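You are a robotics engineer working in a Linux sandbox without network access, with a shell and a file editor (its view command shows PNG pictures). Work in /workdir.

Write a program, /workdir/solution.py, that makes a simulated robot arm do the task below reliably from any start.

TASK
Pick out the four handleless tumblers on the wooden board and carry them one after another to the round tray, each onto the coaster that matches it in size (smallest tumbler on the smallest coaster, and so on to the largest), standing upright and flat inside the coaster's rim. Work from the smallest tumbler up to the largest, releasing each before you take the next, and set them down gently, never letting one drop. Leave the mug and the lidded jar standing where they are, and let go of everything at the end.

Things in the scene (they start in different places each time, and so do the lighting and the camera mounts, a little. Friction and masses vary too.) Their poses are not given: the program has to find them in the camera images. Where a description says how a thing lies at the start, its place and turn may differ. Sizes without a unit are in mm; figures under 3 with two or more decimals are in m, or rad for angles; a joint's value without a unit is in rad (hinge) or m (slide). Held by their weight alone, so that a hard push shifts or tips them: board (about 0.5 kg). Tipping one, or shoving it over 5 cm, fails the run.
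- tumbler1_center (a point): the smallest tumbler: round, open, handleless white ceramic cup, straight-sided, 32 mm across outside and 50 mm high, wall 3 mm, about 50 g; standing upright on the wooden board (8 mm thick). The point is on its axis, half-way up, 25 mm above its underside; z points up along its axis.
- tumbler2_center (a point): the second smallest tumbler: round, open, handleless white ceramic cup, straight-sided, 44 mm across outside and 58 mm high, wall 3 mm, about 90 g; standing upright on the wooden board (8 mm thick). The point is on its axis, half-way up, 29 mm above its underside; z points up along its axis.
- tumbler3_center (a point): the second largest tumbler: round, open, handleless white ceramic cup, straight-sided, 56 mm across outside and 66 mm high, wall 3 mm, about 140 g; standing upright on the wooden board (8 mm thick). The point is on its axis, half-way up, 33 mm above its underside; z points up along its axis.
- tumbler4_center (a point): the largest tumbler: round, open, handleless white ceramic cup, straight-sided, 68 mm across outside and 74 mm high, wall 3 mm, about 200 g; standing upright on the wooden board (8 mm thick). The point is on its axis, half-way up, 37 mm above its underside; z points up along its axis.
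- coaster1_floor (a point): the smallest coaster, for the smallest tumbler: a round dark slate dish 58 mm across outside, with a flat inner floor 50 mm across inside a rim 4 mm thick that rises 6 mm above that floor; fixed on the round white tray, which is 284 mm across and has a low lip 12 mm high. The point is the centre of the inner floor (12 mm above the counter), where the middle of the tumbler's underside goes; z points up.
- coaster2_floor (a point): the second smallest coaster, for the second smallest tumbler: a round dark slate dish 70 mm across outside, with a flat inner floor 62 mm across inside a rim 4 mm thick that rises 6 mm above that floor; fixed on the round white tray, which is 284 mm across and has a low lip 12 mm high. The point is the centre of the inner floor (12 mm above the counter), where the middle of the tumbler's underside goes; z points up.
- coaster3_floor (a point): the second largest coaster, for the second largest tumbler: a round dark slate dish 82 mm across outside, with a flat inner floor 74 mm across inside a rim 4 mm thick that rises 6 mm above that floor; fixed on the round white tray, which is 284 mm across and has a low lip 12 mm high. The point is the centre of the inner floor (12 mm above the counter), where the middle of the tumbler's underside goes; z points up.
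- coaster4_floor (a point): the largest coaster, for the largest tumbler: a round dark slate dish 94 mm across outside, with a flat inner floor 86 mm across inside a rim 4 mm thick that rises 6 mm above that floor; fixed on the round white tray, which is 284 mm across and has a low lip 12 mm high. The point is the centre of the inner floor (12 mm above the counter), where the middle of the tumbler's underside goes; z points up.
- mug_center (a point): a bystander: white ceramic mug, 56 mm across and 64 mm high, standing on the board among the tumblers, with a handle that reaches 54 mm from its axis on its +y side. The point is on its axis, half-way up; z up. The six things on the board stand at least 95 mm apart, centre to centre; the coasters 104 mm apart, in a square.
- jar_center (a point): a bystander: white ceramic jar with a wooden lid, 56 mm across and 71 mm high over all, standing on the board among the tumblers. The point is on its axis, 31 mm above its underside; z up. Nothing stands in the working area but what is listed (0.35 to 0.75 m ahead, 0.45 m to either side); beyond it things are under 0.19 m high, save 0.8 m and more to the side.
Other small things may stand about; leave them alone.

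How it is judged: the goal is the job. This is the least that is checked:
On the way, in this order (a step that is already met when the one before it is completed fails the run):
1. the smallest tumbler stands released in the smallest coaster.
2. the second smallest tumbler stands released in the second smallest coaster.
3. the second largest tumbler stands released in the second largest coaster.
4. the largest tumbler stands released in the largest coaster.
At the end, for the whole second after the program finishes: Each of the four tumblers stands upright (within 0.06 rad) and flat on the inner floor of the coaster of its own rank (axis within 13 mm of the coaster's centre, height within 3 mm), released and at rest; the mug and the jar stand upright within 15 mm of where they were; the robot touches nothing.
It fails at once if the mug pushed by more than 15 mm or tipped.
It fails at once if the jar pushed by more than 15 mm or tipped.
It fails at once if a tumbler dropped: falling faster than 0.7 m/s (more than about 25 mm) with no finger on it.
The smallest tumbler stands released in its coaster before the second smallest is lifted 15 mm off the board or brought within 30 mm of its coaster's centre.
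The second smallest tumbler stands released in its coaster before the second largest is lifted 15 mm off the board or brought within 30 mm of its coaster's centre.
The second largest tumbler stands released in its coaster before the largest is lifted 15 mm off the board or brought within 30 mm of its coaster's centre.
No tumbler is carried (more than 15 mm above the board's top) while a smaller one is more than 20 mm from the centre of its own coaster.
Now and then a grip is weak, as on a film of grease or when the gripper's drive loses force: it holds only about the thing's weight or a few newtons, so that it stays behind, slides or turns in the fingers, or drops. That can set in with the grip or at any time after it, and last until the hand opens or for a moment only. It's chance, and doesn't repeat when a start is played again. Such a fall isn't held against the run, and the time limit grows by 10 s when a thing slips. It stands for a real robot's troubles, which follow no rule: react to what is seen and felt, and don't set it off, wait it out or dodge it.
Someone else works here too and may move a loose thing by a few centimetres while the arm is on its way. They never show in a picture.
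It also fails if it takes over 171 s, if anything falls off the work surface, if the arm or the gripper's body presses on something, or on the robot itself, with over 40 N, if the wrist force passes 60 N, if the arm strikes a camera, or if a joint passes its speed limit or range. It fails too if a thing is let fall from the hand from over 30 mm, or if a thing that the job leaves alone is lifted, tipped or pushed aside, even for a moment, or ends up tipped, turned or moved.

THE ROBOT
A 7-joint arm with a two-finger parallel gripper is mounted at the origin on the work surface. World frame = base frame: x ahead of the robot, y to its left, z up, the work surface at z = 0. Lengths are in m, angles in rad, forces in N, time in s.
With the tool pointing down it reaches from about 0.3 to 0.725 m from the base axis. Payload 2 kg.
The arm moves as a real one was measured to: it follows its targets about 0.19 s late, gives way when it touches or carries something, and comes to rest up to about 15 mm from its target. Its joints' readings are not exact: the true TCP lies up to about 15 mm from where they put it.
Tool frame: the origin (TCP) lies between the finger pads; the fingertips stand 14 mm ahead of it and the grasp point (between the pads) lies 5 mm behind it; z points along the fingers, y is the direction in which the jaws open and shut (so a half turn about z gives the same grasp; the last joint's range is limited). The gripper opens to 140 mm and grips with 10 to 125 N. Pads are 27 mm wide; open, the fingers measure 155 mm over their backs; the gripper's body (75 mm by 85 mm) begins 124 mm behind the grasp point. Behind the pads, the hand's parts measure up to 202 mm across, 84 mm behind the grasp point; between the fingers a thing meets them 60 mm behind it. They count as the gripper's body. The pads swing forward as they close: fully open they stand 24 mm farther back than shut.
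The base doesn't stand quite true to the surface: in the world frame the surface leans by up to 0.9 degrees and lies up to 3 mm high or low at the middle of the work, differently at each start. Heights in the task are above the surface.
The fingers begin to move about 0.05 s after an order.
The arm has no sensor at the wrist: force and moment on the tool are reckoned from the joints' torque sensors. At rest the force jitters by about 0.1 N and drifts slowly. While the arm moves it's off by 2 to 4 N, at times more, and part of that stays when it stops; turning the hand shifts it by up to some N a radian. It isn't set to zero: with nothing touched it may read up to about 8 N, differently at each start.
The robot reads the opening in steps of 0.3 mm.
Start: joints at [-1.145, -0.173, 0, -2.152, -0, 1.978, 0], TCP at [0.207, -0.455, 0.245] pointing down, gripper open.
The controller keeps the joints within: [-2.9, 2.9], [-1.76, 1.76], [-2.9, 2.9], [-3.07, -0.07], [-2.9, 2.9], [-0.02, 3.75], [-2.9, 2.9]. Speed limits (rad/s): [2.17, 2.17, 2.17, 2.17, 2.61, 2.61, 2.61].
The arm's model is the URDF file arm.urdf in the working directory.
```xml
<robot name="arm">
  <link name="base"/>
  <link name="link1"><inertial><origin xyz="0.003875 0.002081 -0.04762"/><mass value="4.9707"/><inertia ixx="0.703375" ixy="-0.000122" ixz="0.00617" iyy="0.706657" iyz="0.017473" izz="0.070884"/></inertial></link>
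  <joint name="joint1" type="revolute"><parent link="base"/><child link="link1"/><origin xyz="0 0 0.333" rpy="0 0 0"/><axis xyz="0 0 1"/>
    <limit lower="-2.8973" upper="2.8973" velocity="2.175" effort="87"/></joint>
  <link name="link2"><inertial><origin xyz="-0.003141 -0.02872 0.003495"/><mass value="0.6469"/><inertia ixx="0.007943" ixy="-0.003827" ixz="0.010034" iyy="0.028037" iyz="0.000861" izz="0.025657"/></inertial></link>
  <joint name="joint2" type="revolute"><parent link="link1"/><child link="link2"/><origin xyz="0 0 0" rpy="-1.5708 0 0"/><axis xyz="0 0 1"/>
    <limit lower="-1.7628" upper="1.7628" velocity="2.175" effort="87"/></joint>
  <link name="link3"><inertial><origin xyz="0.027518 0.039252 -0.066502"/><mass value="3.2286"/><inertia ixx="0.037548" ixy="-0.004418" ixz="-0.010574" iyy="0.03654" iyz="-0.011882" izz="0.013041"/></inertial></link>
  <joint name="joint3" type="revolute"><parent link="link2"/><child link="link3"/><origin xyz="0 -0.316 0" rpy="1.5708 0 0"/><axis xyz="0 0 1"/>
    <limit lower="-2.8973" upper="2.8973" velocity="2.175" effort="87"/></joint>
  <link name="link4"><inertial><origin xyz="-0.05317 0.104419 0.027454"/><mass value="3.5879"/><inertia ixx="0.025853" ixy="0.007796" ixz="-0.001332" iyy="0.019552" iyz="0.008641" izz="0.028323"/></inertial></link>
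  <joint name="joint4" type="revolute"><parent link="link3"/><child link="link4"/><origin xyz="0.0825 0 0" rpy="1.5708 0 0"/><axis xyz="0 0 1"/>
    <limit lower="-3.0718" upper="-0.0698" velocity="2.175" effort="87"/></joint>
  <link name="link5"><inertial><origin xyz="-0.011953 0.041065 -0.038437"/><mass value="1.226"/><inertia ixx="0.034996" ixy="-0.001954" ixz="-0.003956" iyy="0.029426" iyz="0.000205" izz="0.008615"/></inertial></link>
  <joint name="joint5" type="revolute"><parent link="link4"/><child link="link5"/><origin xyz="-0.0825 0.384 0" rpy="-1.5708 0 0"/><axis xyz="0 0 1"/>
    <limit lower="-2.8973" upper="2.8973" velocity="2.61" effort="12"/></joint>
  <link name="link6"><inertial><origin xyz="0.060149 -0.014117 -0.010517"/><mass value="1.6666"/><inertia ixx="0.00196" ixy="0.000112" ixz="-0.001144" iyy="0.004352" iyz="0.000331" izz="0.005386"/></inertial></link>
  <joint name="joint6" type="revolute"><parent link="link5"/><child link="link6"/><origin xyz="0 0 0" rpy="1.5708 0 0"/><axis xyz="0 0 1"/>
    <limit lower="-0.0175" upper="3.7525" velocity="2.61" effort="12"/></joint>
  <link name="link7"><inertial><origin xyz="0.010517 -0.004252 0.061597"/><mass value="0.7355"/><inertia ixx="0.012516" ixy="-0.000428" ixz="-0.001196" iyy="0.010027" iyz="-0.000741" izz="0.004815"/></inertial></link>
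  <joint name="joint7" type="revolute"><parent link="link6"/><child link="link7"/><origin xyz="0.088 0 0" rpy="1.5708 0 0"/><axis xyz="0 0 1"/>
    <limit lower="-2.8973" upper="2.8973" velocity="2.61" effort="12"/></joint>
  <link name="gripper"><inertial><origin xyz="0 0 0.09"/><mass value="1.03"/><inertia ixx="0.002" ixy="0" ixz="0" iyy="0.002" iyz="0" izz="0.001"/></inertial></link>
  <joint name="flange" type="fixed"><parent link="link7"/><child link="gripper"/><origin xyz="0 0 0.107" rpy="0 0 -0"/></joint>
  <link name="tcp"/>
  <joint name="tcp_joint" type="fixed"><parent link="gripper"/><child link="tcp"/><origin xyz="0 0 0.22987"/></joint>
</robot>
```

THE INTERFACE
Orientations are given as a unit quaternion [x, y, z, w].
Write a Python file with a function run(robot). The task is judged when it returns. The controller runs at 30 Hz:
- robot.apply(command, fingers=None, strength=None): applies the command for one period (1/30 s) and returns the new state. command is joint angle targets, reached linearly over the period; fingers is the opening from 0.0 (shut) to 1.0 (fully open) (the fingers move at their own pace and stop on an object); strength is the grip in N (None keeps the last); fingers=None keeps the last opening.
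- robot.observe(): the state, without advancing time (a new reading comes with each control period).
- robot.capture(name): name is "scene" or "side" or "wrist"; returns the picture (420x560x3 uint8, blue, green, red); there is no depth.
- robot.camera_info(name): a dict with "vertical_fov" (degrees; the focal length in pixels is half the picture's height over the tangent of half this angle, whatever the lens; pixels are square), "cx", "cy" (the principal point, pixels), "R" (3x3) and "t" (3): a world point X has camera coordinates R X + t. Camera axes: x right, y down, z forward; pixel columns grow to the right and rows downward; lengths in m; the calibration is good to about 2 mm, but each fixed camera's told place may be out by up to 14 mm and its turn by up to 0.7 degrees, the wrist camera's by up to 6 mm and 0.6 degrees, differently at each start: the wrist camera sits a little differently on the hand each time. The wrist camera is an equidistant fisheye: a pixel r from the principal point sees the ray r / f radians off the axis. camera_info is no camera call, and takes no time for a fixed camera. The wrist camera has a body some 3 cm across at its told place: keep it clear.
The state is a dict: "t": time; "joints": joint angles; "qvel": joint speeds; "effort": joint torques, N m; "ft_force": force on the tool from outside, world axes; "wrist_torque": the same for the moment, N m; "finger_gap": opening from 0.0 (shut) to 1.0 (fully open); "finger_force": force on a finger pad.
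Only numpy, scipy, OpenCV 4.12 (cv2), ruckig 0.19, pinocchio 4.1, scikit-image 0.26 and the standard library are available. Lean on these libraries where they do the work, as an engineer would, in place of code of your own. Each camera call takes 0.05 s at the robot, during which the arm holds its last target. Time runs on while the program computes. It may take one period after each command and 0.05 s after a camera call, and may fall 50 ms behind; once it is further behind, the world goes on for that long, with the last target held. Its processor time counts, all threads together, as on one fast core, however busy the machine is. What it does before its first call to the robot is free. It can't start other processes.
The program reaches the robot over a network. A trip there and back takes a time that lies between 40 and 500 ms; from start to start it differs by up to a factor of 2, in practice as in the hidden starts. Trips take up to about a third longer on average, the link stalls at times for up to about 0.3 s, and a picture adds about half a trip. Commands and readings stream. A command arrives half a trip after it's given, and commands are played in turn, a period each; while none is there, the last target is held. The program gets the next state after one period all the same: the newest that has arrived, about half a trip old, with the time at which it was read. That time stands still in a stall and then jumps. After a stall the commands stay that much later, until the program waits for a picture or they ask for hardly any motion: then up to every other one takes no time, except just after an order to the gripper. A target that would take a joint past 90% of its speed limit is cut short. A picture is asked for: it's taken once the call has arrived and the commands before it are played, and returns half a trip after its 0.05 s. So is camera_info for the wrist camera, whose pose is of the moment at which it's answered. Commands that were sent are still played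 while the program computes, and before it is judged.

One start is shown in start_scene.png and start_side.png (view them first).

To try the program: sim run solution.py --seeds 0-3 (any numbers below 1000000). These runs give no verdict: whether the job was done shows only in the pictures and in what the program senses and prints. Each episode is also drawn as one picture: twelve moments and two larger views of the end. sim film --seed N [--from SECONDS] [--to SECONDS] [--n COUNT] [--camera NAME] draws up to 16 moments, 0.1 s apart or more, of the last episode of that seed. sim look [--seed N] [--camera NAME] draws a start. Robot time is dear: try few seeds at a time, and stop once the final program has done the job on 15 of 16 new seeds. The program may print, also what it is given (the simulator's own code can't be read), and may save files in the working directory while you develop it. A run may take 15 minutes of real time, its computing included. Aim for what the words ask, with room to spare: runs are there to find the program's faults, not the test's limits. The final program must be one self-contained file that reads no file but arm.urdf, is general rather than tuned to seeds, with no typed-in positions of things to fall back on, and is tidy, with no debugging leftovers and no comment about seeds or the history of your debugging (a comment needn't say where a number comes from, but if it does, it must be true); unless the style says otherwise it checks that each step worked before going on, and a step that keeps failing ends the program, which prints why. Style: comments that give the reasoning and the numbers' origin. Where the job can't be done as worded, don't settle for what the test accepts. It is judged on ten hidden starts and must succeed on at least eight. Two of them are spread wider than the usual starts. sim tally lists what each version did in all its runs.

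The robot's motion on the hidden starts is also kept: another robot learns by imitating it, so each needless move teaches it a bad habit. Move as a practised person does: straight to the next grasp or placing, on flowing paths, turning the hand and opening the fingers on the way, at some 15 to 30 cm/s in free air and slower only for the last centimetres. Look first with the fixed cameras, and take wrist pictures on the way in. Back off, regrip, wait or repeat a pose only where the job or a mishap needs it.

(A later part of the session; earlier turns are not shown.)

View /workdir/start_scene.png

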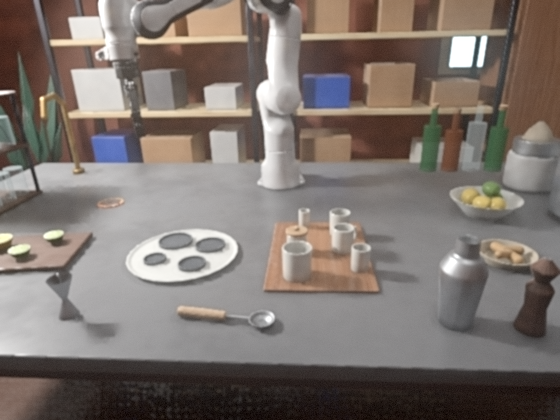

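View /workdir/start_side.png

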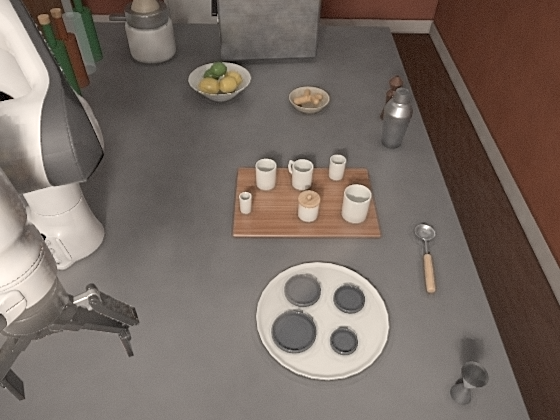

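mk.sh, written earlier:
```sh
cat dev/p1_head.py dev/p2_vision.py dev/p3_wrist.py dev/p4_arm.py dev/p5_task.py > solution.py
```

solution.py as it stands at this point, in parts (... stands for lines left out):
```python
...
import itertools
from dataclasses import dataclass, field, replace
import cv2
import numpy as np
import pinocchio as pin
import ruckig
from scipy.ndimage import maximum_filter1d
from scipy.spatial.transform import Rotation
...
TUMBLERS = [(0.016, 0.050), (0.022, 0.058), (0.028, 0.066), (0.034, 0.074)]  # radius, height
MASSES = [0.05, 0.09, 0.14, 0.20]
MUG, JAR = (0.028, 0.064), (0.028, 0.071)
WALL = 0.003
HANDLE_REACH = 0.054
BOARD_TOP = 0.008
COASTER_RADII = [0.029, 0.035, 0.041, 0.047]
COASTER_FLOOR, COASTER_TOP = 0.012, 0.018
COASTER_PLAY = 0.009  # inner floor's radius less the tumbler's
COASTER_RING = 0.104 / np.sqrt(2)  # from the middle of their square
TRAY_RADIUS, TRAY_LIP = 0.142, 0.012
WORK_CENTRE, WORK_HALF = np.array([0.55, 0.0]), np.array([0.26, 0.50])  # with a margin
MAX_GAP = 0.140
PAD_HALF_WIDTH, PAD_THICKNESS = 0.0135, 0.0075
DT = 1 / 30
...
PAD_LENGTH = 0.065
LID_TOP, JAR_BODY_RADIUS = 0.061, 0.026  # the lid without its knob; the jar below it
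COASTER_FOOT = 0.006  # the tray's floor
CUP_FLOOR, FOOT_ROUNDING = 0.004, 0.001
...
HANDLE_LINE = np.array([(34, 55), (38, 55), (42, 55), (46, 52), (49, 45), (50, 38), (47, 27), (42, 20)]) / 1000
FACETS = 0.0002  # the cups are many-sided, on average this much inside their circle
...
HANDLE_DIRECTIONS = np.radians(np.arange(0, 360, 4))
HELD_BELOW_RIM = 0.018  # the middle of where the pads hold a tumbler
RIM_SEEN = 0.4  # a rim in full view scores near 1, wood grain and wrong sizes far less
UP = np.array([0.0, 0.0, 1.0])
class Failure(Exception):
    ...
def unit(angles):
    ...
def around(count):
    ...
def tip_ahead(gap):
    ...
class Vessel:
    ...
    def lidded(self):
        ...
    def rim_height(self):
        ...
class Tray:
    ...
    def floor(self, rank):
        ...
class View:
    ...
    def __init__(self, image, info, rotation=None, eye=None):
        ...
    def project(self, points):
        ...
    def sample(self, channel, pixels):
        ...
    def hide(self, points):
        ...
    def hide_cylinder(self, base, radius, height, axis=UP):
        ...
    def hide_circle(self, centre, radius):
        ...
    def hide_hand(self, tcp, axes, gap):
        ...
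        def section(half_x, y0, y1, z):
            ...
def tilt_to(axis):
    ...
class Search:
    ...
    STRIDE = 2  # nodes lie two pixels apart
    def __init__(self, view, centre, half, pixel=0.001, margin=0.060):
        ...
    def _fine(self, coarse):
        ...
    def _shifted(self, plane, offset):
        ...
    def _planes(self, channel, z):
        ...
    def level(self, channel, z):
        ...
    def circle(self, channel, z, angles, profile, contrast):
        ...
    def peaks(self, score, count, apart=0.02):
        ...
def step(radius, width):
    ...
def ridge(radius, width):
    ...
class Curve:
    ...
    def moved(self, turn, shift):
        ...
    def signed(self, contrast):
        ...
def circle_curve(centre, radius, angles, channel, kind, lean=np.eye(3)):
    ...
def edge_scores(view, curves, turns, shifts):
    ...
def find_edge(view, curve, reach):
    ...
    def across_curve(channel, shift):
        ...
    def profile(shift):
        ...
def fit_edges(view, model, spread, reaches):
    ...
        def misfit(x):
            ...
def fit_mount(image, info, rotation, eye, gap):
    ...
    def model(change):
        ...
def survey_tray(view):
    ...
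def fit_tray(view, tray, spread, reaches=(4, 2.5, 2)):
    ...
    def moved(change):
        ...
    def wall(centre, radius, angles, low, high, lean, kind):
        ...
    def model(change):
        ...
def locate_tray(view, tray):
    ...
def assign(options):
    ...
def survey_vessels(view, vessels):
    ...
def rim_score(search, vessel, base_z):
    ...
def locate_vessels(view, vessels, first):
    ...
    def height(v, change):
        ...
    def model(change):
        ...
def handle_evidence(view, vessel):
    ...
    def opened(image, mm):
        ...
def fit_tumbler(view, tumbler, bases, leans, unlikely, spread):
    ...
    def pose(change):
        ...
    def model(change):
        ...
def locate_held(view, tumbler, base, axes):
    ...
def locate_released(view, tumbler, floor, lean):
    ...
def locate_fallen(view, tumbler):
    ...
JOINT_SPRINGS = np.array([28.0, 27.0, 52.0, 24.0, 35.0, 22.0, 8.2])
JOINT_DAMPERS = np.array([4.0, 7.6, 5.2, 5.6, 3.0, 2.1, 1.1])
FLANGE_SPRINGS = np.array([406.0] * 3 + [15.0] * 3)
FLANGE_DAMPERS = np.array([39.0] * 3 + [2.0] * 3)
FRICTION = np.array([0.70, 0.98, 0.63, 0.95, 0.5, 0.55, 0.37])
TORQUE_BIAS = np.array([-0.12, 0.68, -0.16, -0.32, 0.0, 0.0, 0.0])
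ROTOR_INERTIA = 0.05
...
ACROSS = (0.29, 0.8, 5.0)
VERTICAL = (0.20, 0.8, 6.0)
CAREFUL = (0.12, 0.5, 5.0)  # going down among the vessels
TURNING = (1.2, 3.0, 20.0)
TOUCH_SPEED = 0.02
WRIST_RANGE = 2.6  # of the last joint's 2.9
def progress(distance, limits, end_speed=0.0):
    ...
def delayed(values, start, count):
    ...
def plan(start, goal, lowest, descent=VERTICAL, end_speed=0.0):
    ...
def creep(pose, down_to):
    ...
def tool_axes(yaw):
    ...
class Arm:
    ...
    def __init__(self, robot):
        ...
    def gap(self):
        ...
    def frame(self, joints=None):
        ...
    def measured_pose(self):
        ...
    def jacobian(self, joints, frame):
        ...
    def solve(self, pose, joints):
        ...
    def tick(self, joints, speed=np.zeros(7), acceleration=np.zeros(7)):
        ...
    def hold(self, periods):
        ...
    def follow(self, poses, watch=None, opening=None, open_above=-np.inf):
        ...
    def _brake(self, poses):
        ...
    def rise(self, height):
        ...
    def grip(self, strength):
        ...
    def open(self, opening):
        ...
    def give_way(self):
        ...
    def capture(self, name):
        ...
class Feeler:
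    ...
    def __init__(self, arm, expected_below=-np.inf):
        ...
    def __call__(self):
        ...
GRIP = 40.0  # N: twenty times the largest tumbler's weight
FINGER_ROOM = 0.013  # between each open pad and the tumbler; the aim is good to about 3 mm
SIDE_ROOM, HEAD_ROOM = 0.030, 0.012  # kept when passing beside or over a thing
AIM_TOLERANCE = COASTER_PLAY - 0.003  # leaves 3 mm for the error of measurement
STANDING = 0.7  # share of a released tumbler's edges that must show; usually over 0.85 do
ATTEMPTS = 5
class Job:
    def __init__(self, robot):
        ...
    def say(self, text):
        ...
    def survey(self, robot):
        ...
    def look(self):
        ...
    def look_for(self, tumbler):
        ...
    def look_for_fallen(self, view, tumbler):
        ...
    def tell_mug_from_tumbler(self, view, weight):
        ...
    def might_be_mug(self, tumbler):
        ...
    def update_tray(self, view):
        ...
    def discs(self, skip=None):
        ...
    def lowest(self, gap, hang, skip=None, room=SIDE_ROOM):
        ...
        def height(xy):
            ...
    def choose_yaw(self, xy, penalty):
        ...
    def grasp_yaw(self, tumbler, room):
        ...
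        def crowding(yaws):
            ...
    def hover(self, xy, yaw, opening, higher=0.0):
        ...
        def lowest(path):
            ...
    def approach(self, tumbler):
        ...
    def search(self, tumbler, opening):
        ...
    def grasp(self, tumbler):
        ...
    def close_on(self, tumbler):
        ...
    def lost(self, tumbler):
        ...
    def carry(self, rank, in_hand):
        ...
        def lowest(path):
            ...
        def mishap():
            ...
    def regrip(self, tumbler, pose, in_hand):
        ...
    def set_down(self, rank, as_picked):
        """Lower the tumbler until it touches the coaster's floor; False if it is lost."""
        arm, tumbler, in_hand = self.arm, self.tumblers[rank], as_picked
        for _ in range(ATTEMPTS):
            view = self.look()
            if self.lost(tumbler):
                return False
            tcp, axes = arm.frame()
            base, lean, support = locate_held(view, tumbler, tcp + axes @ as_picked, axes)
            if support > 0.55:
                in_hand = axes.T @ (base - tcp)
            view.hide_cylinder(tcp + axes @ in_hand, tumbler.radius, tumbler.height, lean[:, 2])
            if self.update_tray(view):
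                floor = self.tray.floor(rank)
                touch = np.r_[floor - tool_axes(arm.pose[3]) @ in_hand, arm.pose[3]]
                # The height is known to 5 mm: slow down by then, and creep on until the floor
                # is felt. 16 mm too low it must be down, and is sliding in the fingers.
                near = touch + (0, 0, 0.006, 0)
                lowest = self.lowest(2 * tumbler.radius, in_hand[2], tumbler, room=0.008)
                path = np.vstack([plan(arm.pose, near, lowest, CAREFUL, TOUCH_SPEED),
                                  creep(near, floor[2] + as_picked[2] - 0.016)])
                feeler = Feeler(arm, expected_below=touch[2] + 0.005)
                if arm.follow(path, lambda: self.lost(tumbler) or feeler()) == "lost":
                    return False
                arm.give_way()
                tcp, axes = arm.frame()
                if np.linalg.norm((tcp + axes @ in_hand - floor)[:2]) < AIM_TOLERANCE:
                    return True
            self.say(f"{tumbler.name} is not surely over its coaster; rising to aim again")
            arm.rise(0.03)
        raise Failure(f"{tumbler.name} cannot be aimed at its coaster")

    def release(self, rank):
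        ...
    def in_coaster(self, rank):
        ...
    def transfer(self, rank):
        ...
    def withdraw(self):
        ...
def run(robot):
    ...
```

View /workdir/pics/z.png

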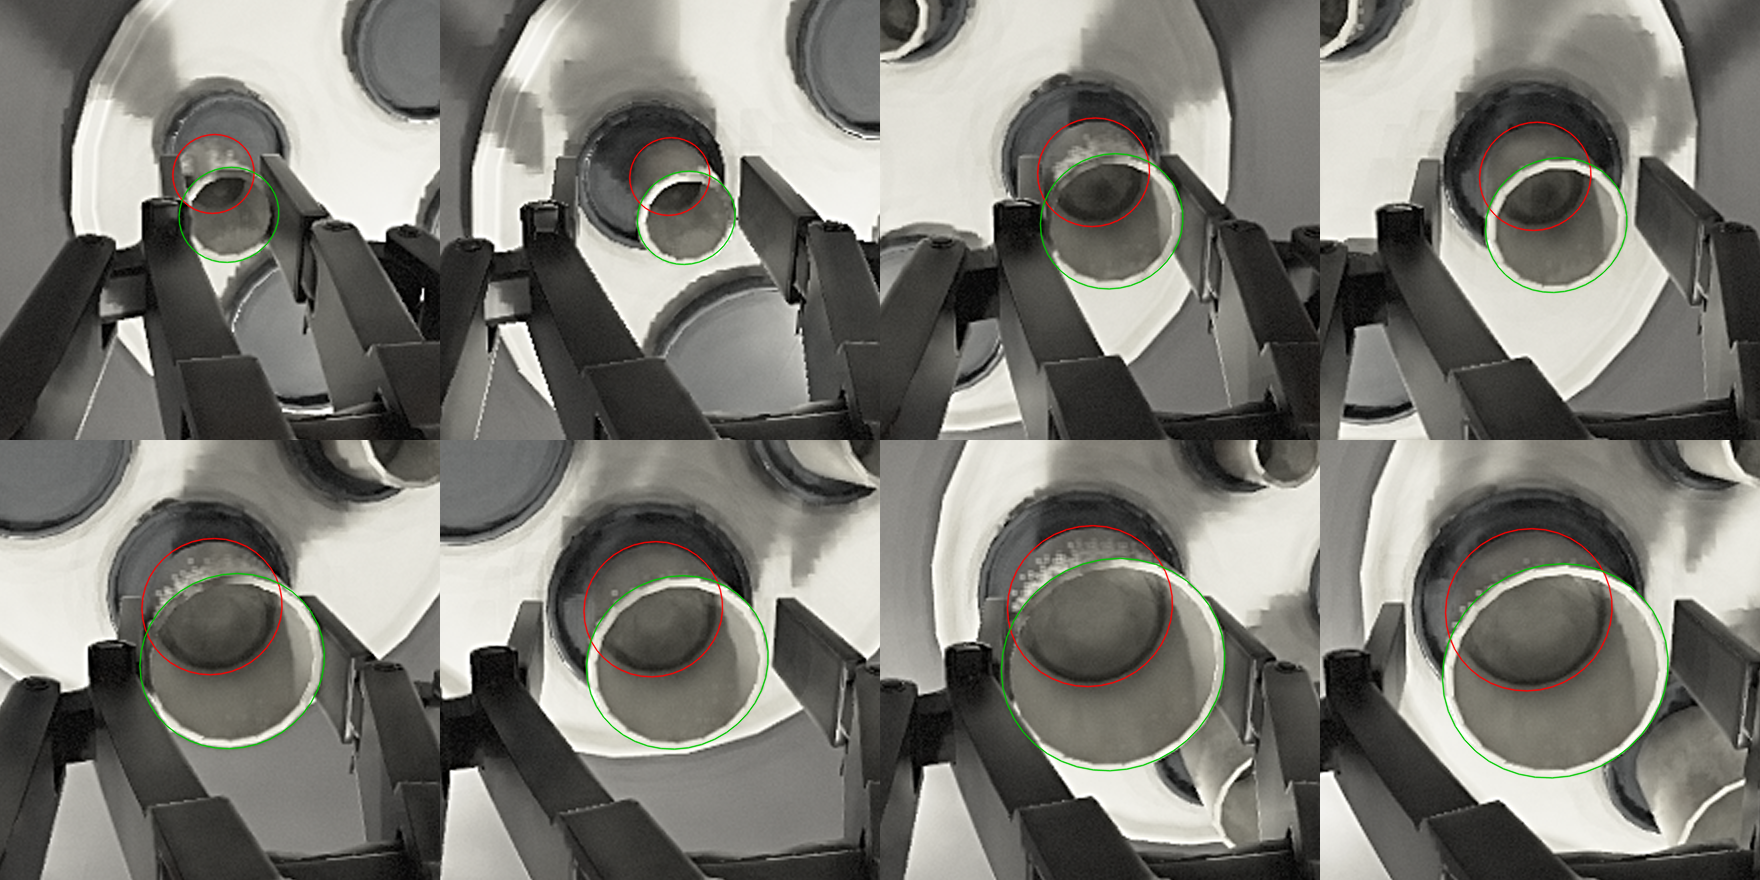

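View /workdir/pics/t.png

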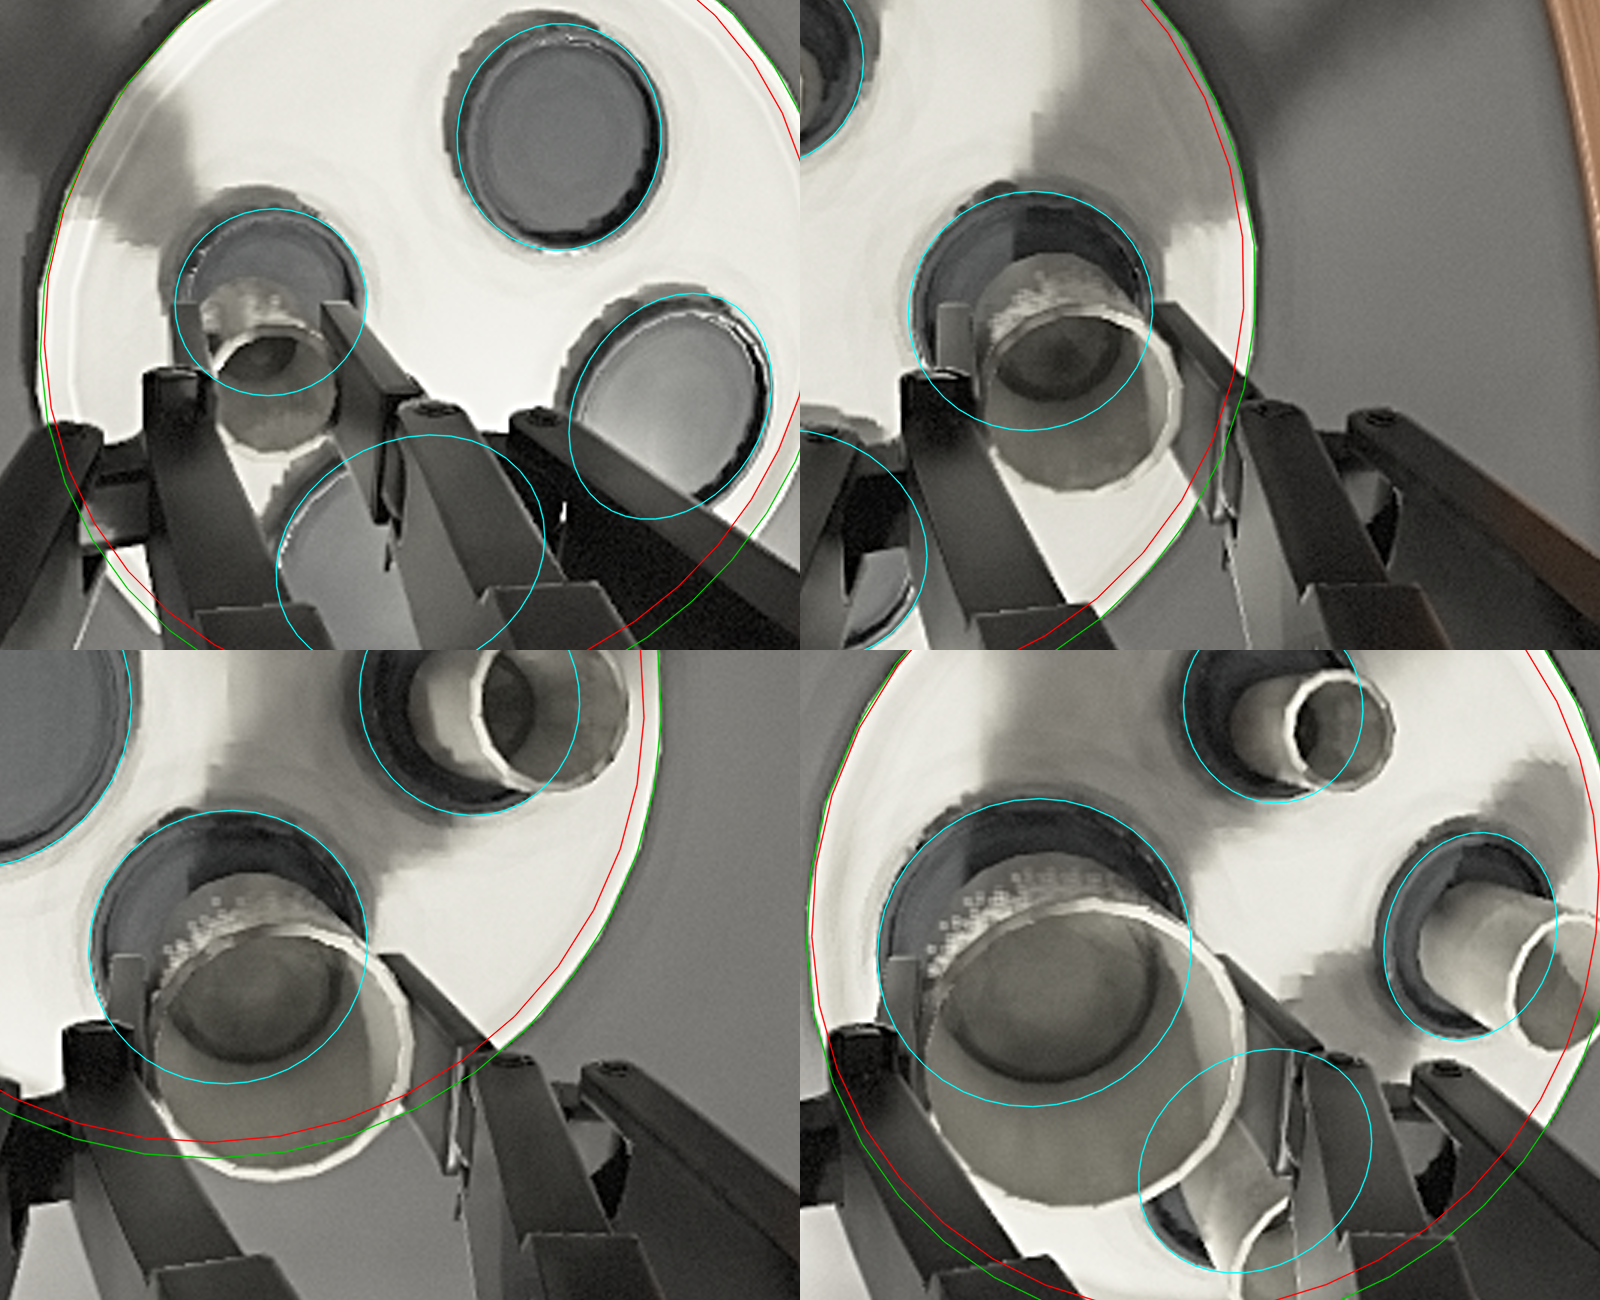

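```bash
cd /workdir && ls -t data/r_*.pkl | wc -l && cat > dev/feel.py <<'E'
import sys,types,pickle,numpy as np,io,contextlib
src=open('dev/replay.py').read().split("I=[];B=[]")[0];exec(src)
mod.AIM_TOLERANCE=1
F=[]
oi=mod.Feeler.__init__
def init(s,arm,expected_below=-np.inf):
    oi(s,arm,expected_below)
    if np.isfinite(expected_below):F.append((P.k,expected_below))
mod.Feeler.__init__=init
out=[]
for f in sys.argv[1:]:
    d=pickle.load(open(f,'rb'));P=Play(d);F.clear()
    try:
        with contextlib.redirect_stdout(io.StringIO()):mod.run(P)
    except Exception as e: pass
    A=mod.Arm(Play(d))
    for k,e in F:
        R=[]
        for q,fg,s in d['log'][k:]:
            if fg>0:break
            if not R or s['t']>R[-1][0]:R.append((s['t'],A.frame(s['joints'])[0][2],s['ft_force'][2]))
        if 10<len(R)<90: out.append((f,e,np.array(R)))
pickle.dump(out,open('data/feel.pkl','wb'))
E
python dev/feel.py $(ls -t data/r_*.pkl | head -40); cat > dev/feel2.py <<'E'
import pickle,numpy as np
out=pickle.load(open('data/feel.pkl','rb'));print(len(out))
H=[];fp=[]
for f,e,R in out:
    zf=R[-1,1];H.append((zf-(e-.005))*1000);worst=0,0
    for n in range(2,len(R)+1):
        t,z,force=R[:n].T;now=t>t[-1]-.11;before=~now&(t>t[-1]-.6)
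        if not before.any():continue
        st=now.sum()>1 and z[before][-1]-z[-1]<.25*.02*(t[-1]-t[before][-1])
        p=force[now].mean()-np.median(force[before])
        if st and z[-1]>zf+.002 and p>.5: fp.append((f,round((z[-1]-(e-.005))*1000,1),round((z[-1]-zf)*1000,1),round(p,1)))
print(np.sort(np.round(H,1)));print(*fp,sep='\n')
E
python dev/feel2.py
```

```text
9
36
[-7.1 -4.3 -3.3 -3.3 -2.7 -2.7 -2.7 -2.6 -2.5 -2.1 -2.  -1.4 -1.2 -0.4
 -0.1  0.   0.2  0.4  0.5  0.8  1.1  1.2  1.3  1.4  1.4  1.4  1.8  1.8
  1.8  2.   2.   2.4  2.6  2.8  2.9  5. ]
('data/r_75369.pkl', np.float64(28.5), np.float64(30.5), np.float64(0.5))
('data/r_24925.pkl', np.float64(39.4), np.float64(46.5), np.float64(0.5))
('data/r_16358.pkl', np.float64(40.3), np.float64(38.5), np.float64(0.5))
('data/r_16358.pkl', np.float64(31.5), np.float64(30.1), np.float64(0.8))
```

```bash
cd /workdir && python - <<'E'
f='dev/p5_task.py';s=open(f).read()
a='''                # The height is known to 5 mm: slow down by then, and creep on until the floor
                # is felt. 16 mm too low it must be down, and is sliding in the fingers.
'''
b='''                # The height is known to about 5 mm: slow down by then, heed a light touch from
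                # twice as high, and creep on until the floor is felt. 16 mm too low the tumbler
                # must be down, and is sliding in the fingers.
'''
assert a in s;s=s.replace(a,b)
a='expected_below=touch[2] + 0.005';assert a in s;s=s.replace(a,'expected_below=touch[2] + 0.010')
open(f,'w').write(s)
E
sh dev/mk.sh; md5sum solution.py; sim run solution.py --seeds 200-207 | grep -v drawn
```

```text
ee8ef03e21d90139626cfffd1298c7dc  solution.py
seed 200: ran (43.43 s, 0.61 s of it while the program computed)
  peaks (forces smoothed over 0.04 s; joint_speed as a share of its limit): {'wrist_N': 7.54, 'joint_speed': 0.58}
  printed:
      11.0 s  tumbler 1 stands 1.7 mm from its coaster's centre
      20.8 s  tumbler 2 stands 1.7 mm from its coaster's centre
      30.6 s  tumbler 3 stands 1.7 mm from its coaster's centre
      41.1 s  tumbler 4 stands 2.0 mm from its coaster's centre
      41.9 s  all four tumblers are in their coasters
seed 201: ran (40.02 s, 0.59 s of it while the program computed)
  peaks (forces smoothed over 0.04 s; joint_speed as a share of its limit): {'wrist_N': 8.78, 'joint_speed': 0.48}
  printed:
      11.2 s  tumbler 1 stands 0.3 mm from its coaster's centre
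      21.3 s  tumbler 2 stands 0.8 mm from its coaster's centre
      29.7 s  tumbler 3 stands 2.4 mm from its coaster's centre
      37.8 s  tumbler 4 stands 2.8 mm from its coaster's centre
      38.6 s  all four tumblers are in their coasters
seed 202: ran (41.18 s, 0.58 s of it while the program computed)
  peaks (forces smoothed over 0.04 s; joint_speed as a share of its limit): {'wrist_N': 7.37, 'joint_speed': 0.38}
  printed:
      11.4 s  tumbler 1 stands 1.8 mm from its coaster's centre
      20.6 s  tumbler 2 stands 1.8 mm from its coaster's centre
      29.8 s  tumbler 3 stands 2.3 mm from its coaster's centre
      38.9 s  tumbler 4 stands 1.1 mm from its coaster's centre
      39.7 s  all four tumblers are in their coasters
seed 203: ran (46.43 s, 0.68 s of it while the program computed)
  peaks (forces smoothed over 0.04 s; joint_speed as a share of its limit): {'wrist_N': 7.16, 'joint_speed': 0.44}
  printed:
       5.9 s  the grip on tumbler 1 has gone weak; putting it back to grip it anew
      12.5 s  tumbler 1 stands 2.3 mm from its coaster's centre
      22.1 s  tumbler 2 stands 1.6 mm from its coaster's centre
      27.7 s  the grip on tumbler 3 has gone weak; putting it back to grip it anew
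      35.2 s  tumbler 3 stands 2.1 mm from its coaster's centre
      44.0 s  tumbler 4 stands 2.4 mm from its coaster's centre
      44.8 s  all four tumblers are in their coasters
seed 204: ran (42.59 s, 0.6 s of it while the program computed)
  peaks (forces smoothed over 0.04 s; joint_speed as a share of its limit): {'wrist_N': 6.28, 'joint_speed': 0.44}
  printed:
      11.4 s  tumbler 1 stands 3.7 mm from its coaster's centre
      21.3 s  tumbler 2 stands 3.2 mm from its coaster's centre
      30.7 s  tumbler 3 stands 3.1 mm from its coaster's centre
      40.3 s  tumbler 4 stands 2.1 mm from its coaster's centre
      41.1 s  all four tumblers are in their coasters
seed 205: ran (37.13 s, 0.53 s of it while the program computed)
  peaks (forces smoothed over 0.04 s; joint_speed as a share of its limit): {'wrist_N': 6.63, 'joint_speed': 0.54}
  printed:
      10.6 s  tumbler 1 stands 0.7 mm from its coaster's centre
      18.8 s  tumbler 2 stands 1.5 mm from its coaster's centre
      27.1 s  tumbler 3 stands 1.6 mm from its coaster's centre
      34.8 s  tumbler 4 stands 2.5 mm from its coaster's centre
      35.6 s  all four tumblers are in their coasters
seed 206: ran (39.06 s, 0.61 s of it while the program computed)
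  peaks (forces smoothed over 0.04 s; joint_speed as a share of its limit): {'wrist_N': 8.36, 'joint_speed': 0.56}
  printed:
      10.8 s  tumbler 1 stands 1.4 mm from its coaster's centre
      20.3 s  tumbler 2 stands 2.7 mm from its coaster's centre
      28.4 s  tumbler 3 stands 2.8 mm from its coaster's centre
      36.7 s  tumbler 4 stands 1.8 mm from its coaster's centre
      37.5 s  all four tumblers are in their coasters
seed 207: ran (43.56 s, 0.56 s of it while the program computed)
  peaks (forces smoothed over 0.04 s; joint_speed as a share of its limit): {'wrist_N': 7.3, 'joint_speed': 0.57}
  printed:
      10.9 s  tumbler 1 stands 2.8 mm from its coaster's centre
      15.6 s  the grip on tumbler 2 has gone weak; putting it back to grip it anew
      23.3 s  tumbler 2 stands 2.7 mm from its coaster's centre
      31.9 s  tumbler 3 stands 1.5 mm from its coaster's centre
      41.2 s  tumbler 4 stands 1.0 mm from its coaster's centre
      42.0 s  all four tumblers are in their coasters
8 run
```

```bash
cd /workdir && sim run solution.py --seeds 208-215 | grep -v drawn; ls pics/film_*_2[01]?.png; cat dev/ends.py
```

```text
seed 208: ran (37.53 s, 0.68 s of it while the program computed)
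  peaks (forces smoothed over 0.04 s; joint_speed as a share of its limit): {'wrist_N': 6.02, 'joint_speed': 0.58}
  printed:
      11.4 s  tumbler 1 stands 2.2 mm from its coaster's centre
      19.0 s  tumbler 2 stands 1.3 mm from its coaster's centre
      27.2 s  tumbler 3 stands 1.9 mm from its coaster's centre
      35.1 s  tumbler 4 stands 2.4 mm from its coaster's centre
      35.9 s  all four tumblers are in their coasters
seed 209: ran (37.33 s, 0.7 s of it while the program computed)
  peaks (forces smoothed over 0.04 s; joint_speed as a share of its limit): {'wrist_N': 5.43, 'joint_speed': 0.33}
  printed:
       9.3 s  tumbler 1 stands 1.5 mm from its coaster's centre
      18.7 s  tumbler 2 stands 1.5 mm from its coaster's centre
      27.0 s  tumbler 3 stands 0.5 mm from its coaster's centre
      35.1 s  tumbler 4 stands 1.1 mm from its coaster's centre
      35.9 s  all four tumblers are in their coasters
seed 210: ran (40.45 s, 0.56 s of it while the program computed)
  peaks (forces smoothed over 0.04 s; joint_speed as a share of its limit): {'wrist_N': 7.12, 'joint_speed': 0.48}
  printed:
       9.4 s  tumbler 1 stands 2.6 mm from its coaster's centre
      18.7 s  tumbler 2 stands 2.2 mm from its coaster's centre
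      23.4 s  the grip on tumbler 3 has gone weak; putting it back to grip it anew
      30.3 s  tumbler 3 stands 1.9 mm from its coaster's centre
      38.2 s  tumbler 4 stands 2.2 mm from its coaster's centre
      39.0 s  all four tumblers are in their coasters
seed 211: ran (42.92 s, 0.62 s of it while the program computed)
  peaks (forces smoothed over 0.04 s; joint_speed as a share of its limit): {'wrist_N': 6.06, 'joint_speed': 0.4}
  printed:
       6.8 s  the grip on tumbler 1 has gone weak; putting it back to grip it anew
      14.5 s  tumbler 1 stands 1.7 mm from its coaster's centre
      22.8 s  tumbler 2 stands 1.4 mm from its coaster's centre
      31.3 s  tumbler 3 stands 2.2 mm from its coaster's centre
      40.7 s  tumbler 4 stands 3.2 mm from its coaster's centre
      41.5 s  all four tumblers are in their coasters
seed 212: ran (39.49 s, 0.62 s of it while the program computed)
  peaks (forces smoothed over 0.04 s; joint_speed as a share of its limit): {'wrist_N': 5.66, 'joint_speed': 0.43}
  printed:
       9.0 s  tumbler 1 stands 2.5 mm from its coaster's centre
      19.5 s  tumbler 2 stands 0.6 mm from its coaster's centre
      28.1 s  tumbler 3 stands 2.5 mm from its coaster's centre
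      37.1 s  tumbler 4 stands 2.6 mm from its coaster's centre
      38.0 s  all four tumblers are in their coasters
seed 213: ran (37.13 s, 0.6 s of it while the program computed)
  peaks (forces smoothed over 0.04 s; joint_speed as a share of its limit): {'wrist_N': 6.08, 'joint_speed': 0.53}
  printed:
       9.6 s  tumbler 1 stands 0.9 mm from its coaster's centre
      18.0 s  tumbler 2 stands 1.2 mm from its coaster's centre
      26.1 s  tumbler 3 stands 0.9 mm from its coaster's centre
      34.9 s  tumbler 4 stands 1.8 mm from its coaster's centre
      35.6 s  all four tumblers are in their coasters
seed 214: ran (42.81 s, 0.62 s of it while the program computed)
  peaks (forces smoothed over 0.04 s; joint_speed as a share of its limit): {'wrist_N': 5.01, 'joint_speed': 0.44}
  printed:
      10.9 s  tumbler 1 stands 1.8 mm from its coaster's centre
      20.7 s  tumbler 2 stands 2.7 mm from its coaster's centre
      31.6 s  tumbler 3 stands 2.6 mm from its coaster's centre
      40.6 s  tumbler 4 stands 1.7 mm from its coaster's centre
      41.4 s  all four tumblers are in their coasters
seed 215: ran (41.11 s, 0.77 s of it while the program computed)
  peaks (forces smoothed over 0.04 s; joint_speed as a share of its limit): {'wrist_N': 6.26, 'joint_speed': 0.5}
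  printed:
      10.8 s  tumbler 1 stands 2.0 mm from its coaster's centre
      21.0 s  tumbler 2 stands 2.1 mm from its coaster's centre
      29.8 s  tumbler 3 stands 1.9 mm from its coaster's centre
      38.8 s  tumbler 4 stands 1.7 mm from its coaster's centre
      39.6 s  all four tumblers are in their coasters
8 run
pics/film_70_200.png
pics/film_70_201.png
pics/film_70_202.png
pics/film_70_203.png
pics/film_70_204.png
pics/film_70_205.png
pics/film_70_206.png
pics/film_70_207.png
pics/film_78_208.png
pics/film_78_209.png
pics/film_78_210.png
pics/film_78_211.png
pics/film_78_212.png
pics/film_78_213.png
pics/film_78_214.png
pics/film_78_215.png
import sys,cv2,numpy as np
I=[]
for f in sys.argv[1:]:
    im=cv2.imread(f)[675:,600:][70:,170:500].copy();im=cv2.resize(im,None,fx=1.4,fy=1.4,interpolation=cv2.INTER_CUBIC);cv2.putText(im,f.split('_')[-1][:-4],(5,25),0,.8,(0,255,255),2);I.append(im)
while len(I)%4:I.append(I[0]*0)
cv2.imwrite('pics/ends.png',np.vstack([np.hstack(I[k:k+4]) for k in range(0,len(I),4)]))
```

```bash
cd /workdir && python - <<'E'
import cv2,glob,numpy as np
for n,g in(('a','pics/film_70_*.png'),('b','pics/film_78_*.png')):
    I=[]
    for f in sorted(glob.glob(g)):
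        im=cv2.imread(f);t=np.hstack([im[675:,100:],cv2.resize(im[450:675,900:],(600,450))[:,50:550]]).copy()
        t=cv2.resize(t,None,fx=.62,fy=.62*1.0,interpolation=cv2.INTER_AREA);cv2.putText(t,f[-7:-4],(5,25),0,.8,(0,255,255),2);I.append(t)
    cv2.imwrite(f'pics/e{n}.png',np.vstack([np.hstack(I[k:k+2]) for k in range(0,8,2)]))
E
sim tally | tail -20
```

View /workdir/pics/ea.png

View /workdir/pics/eb.png

```text
version 1, dev/grab.py: 14 runs, on seeds 0-13; peak wrist force 0 N, highest fall 0 mm, largest shift of a thing to be left alone 0 mm
version 2, dev/probe.py: 3 runs, on seeds 2-4; peak wrist force 2 N, highest fall 0 mm, largest shift of a thing to be left alone 0 mm
version 3, dev/rec.py: 16 runs, on seeds 2-17; peak wrist force 15 N, highest fall 4 mm, largest shift of a thing to be left alone 591 mm
version 4, dev/drop.py: 6 runs, on seeds 20-25; peak wrist force 15 N, highest fall 68 mm, largest shift of a thing to be left alone 14 mm
version 5, dev/rec.py: 9 runs, on seeds 7,9,26-31,105; peak wrist force 15 N, highest fall 0 mm, largest shift of a thing to be left alone 0 mm
version 6, dev/fault.py: 4 runs, on seeds 32-35; peak wrist force 8 N, highest fall 0 mm, largest shift of a thing to be left alone 0 mm
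version 7, dev/fault.py: 2 runs, on seeds 32,36; peak wrist force 10 N, highest fall 1 mm, largest shift of a thing to be left alone 0 mm
version 8, solution.py: 8 runs, on seeds 100-107; peak wrist force 16 N, highest fall 0 mm, largest shift of a thing to be left alone 0 mm
version 9, solution.py as it stands: 16 runs, on seeds 200-215; peak wrist force 9 N, highest fall 0 mm, largest shift of a thing to be left alone 0 mm
```

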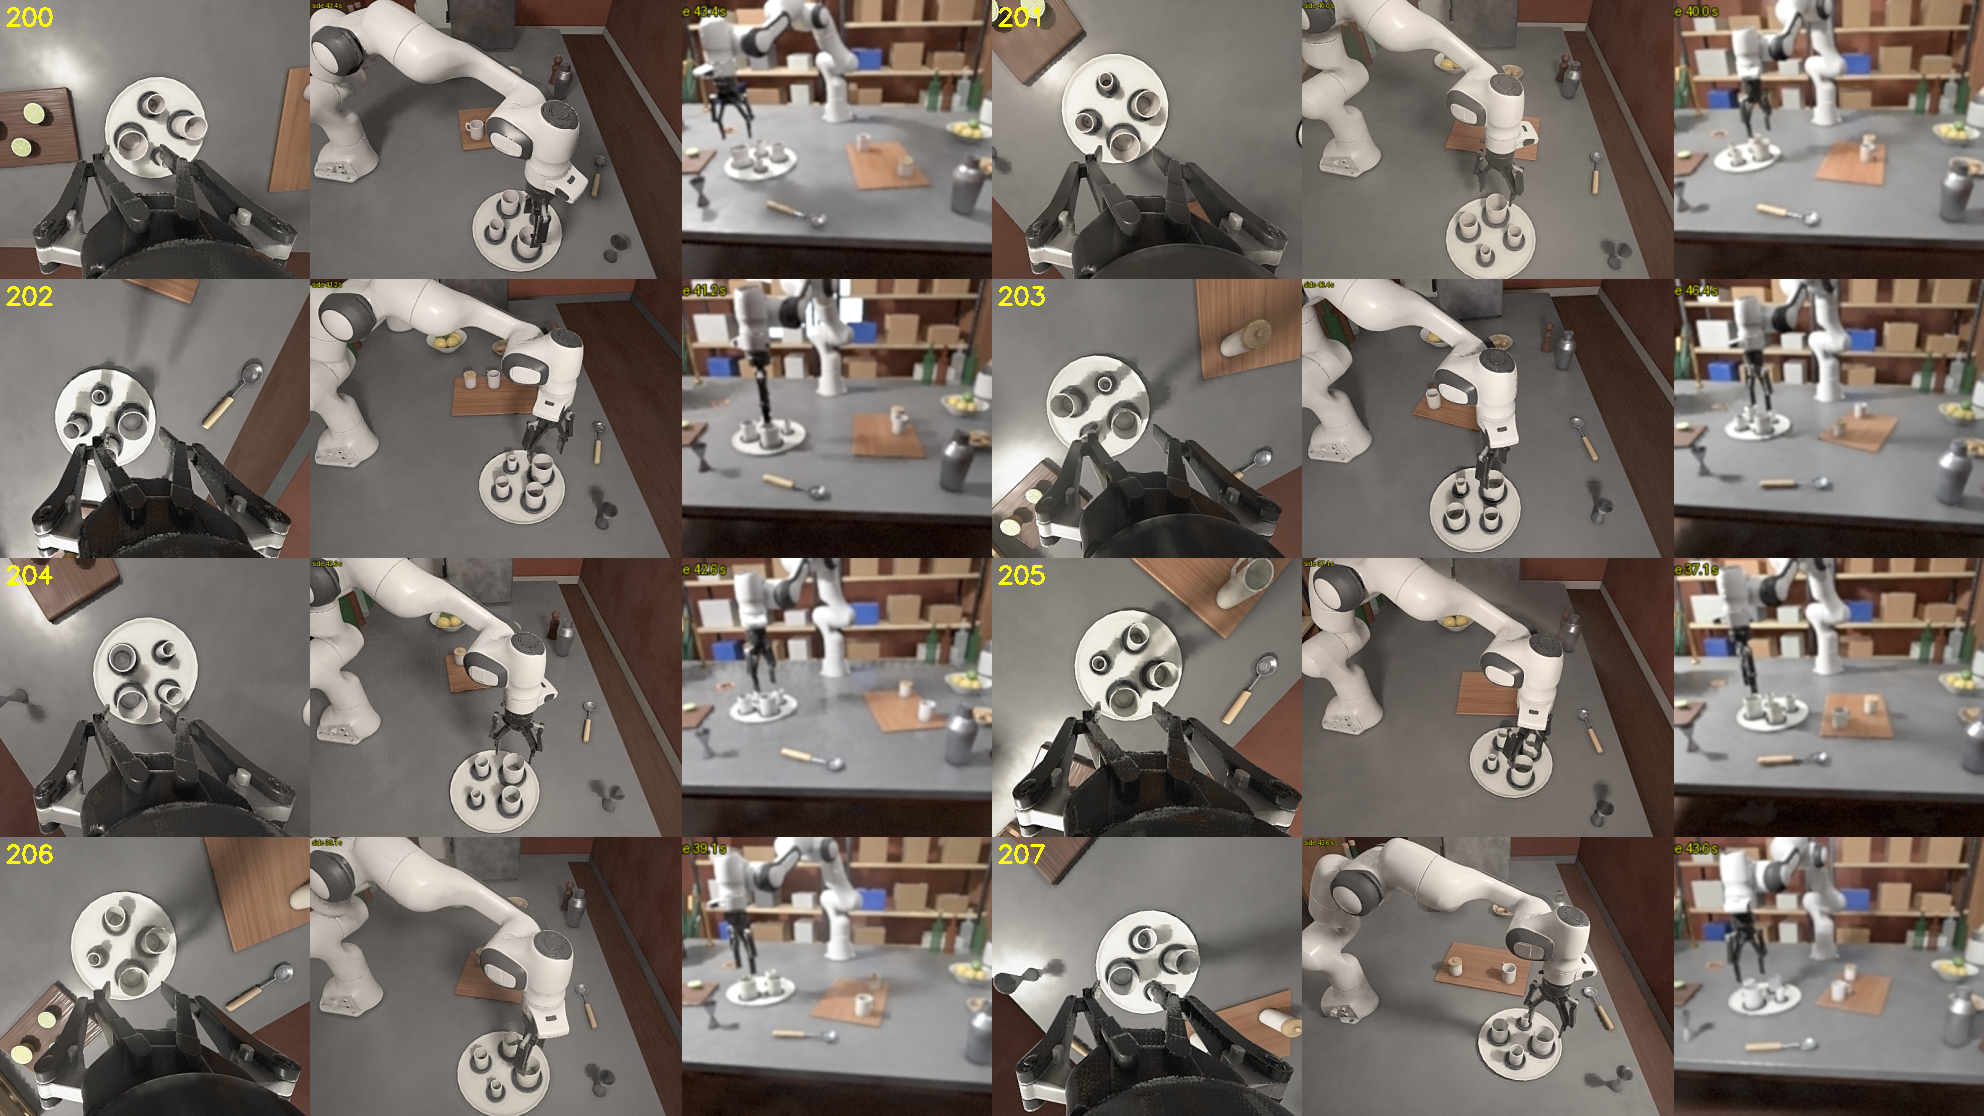

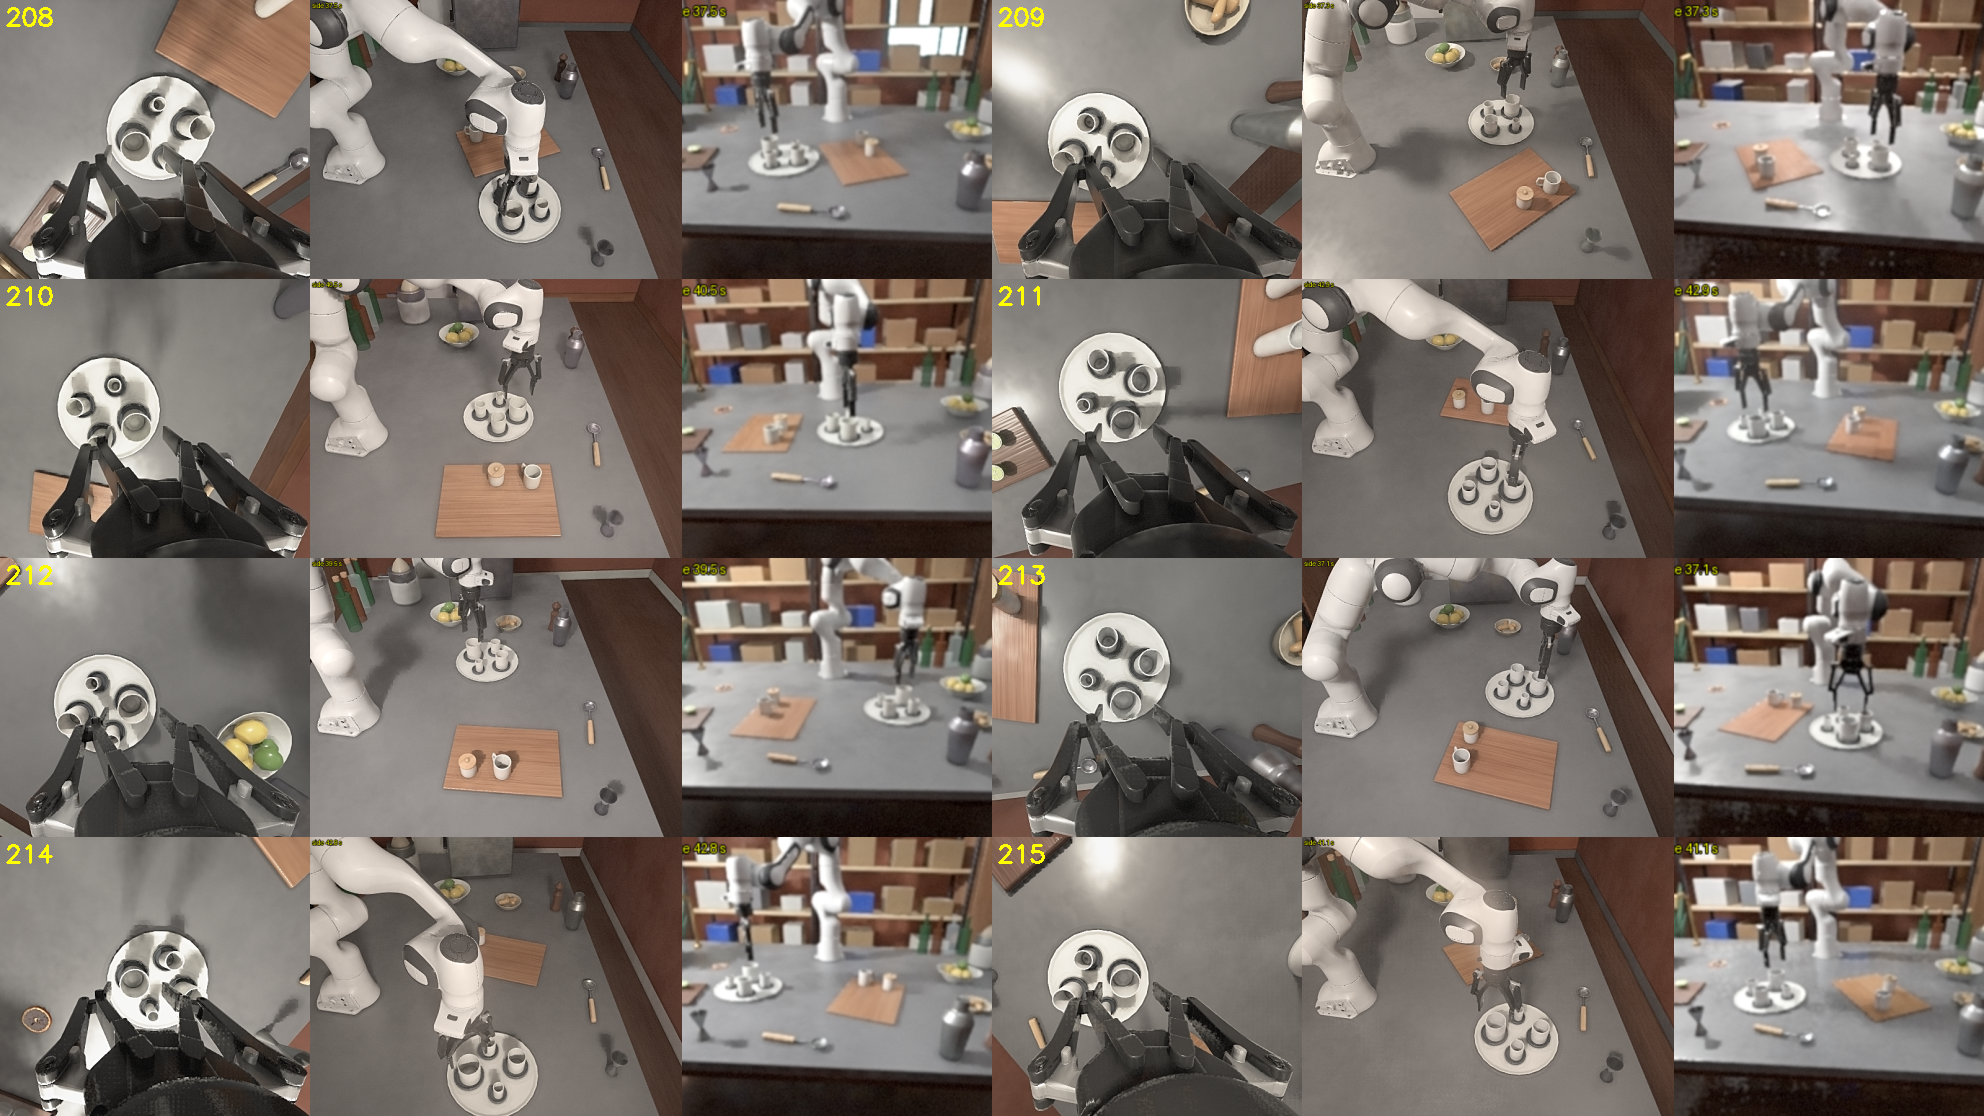

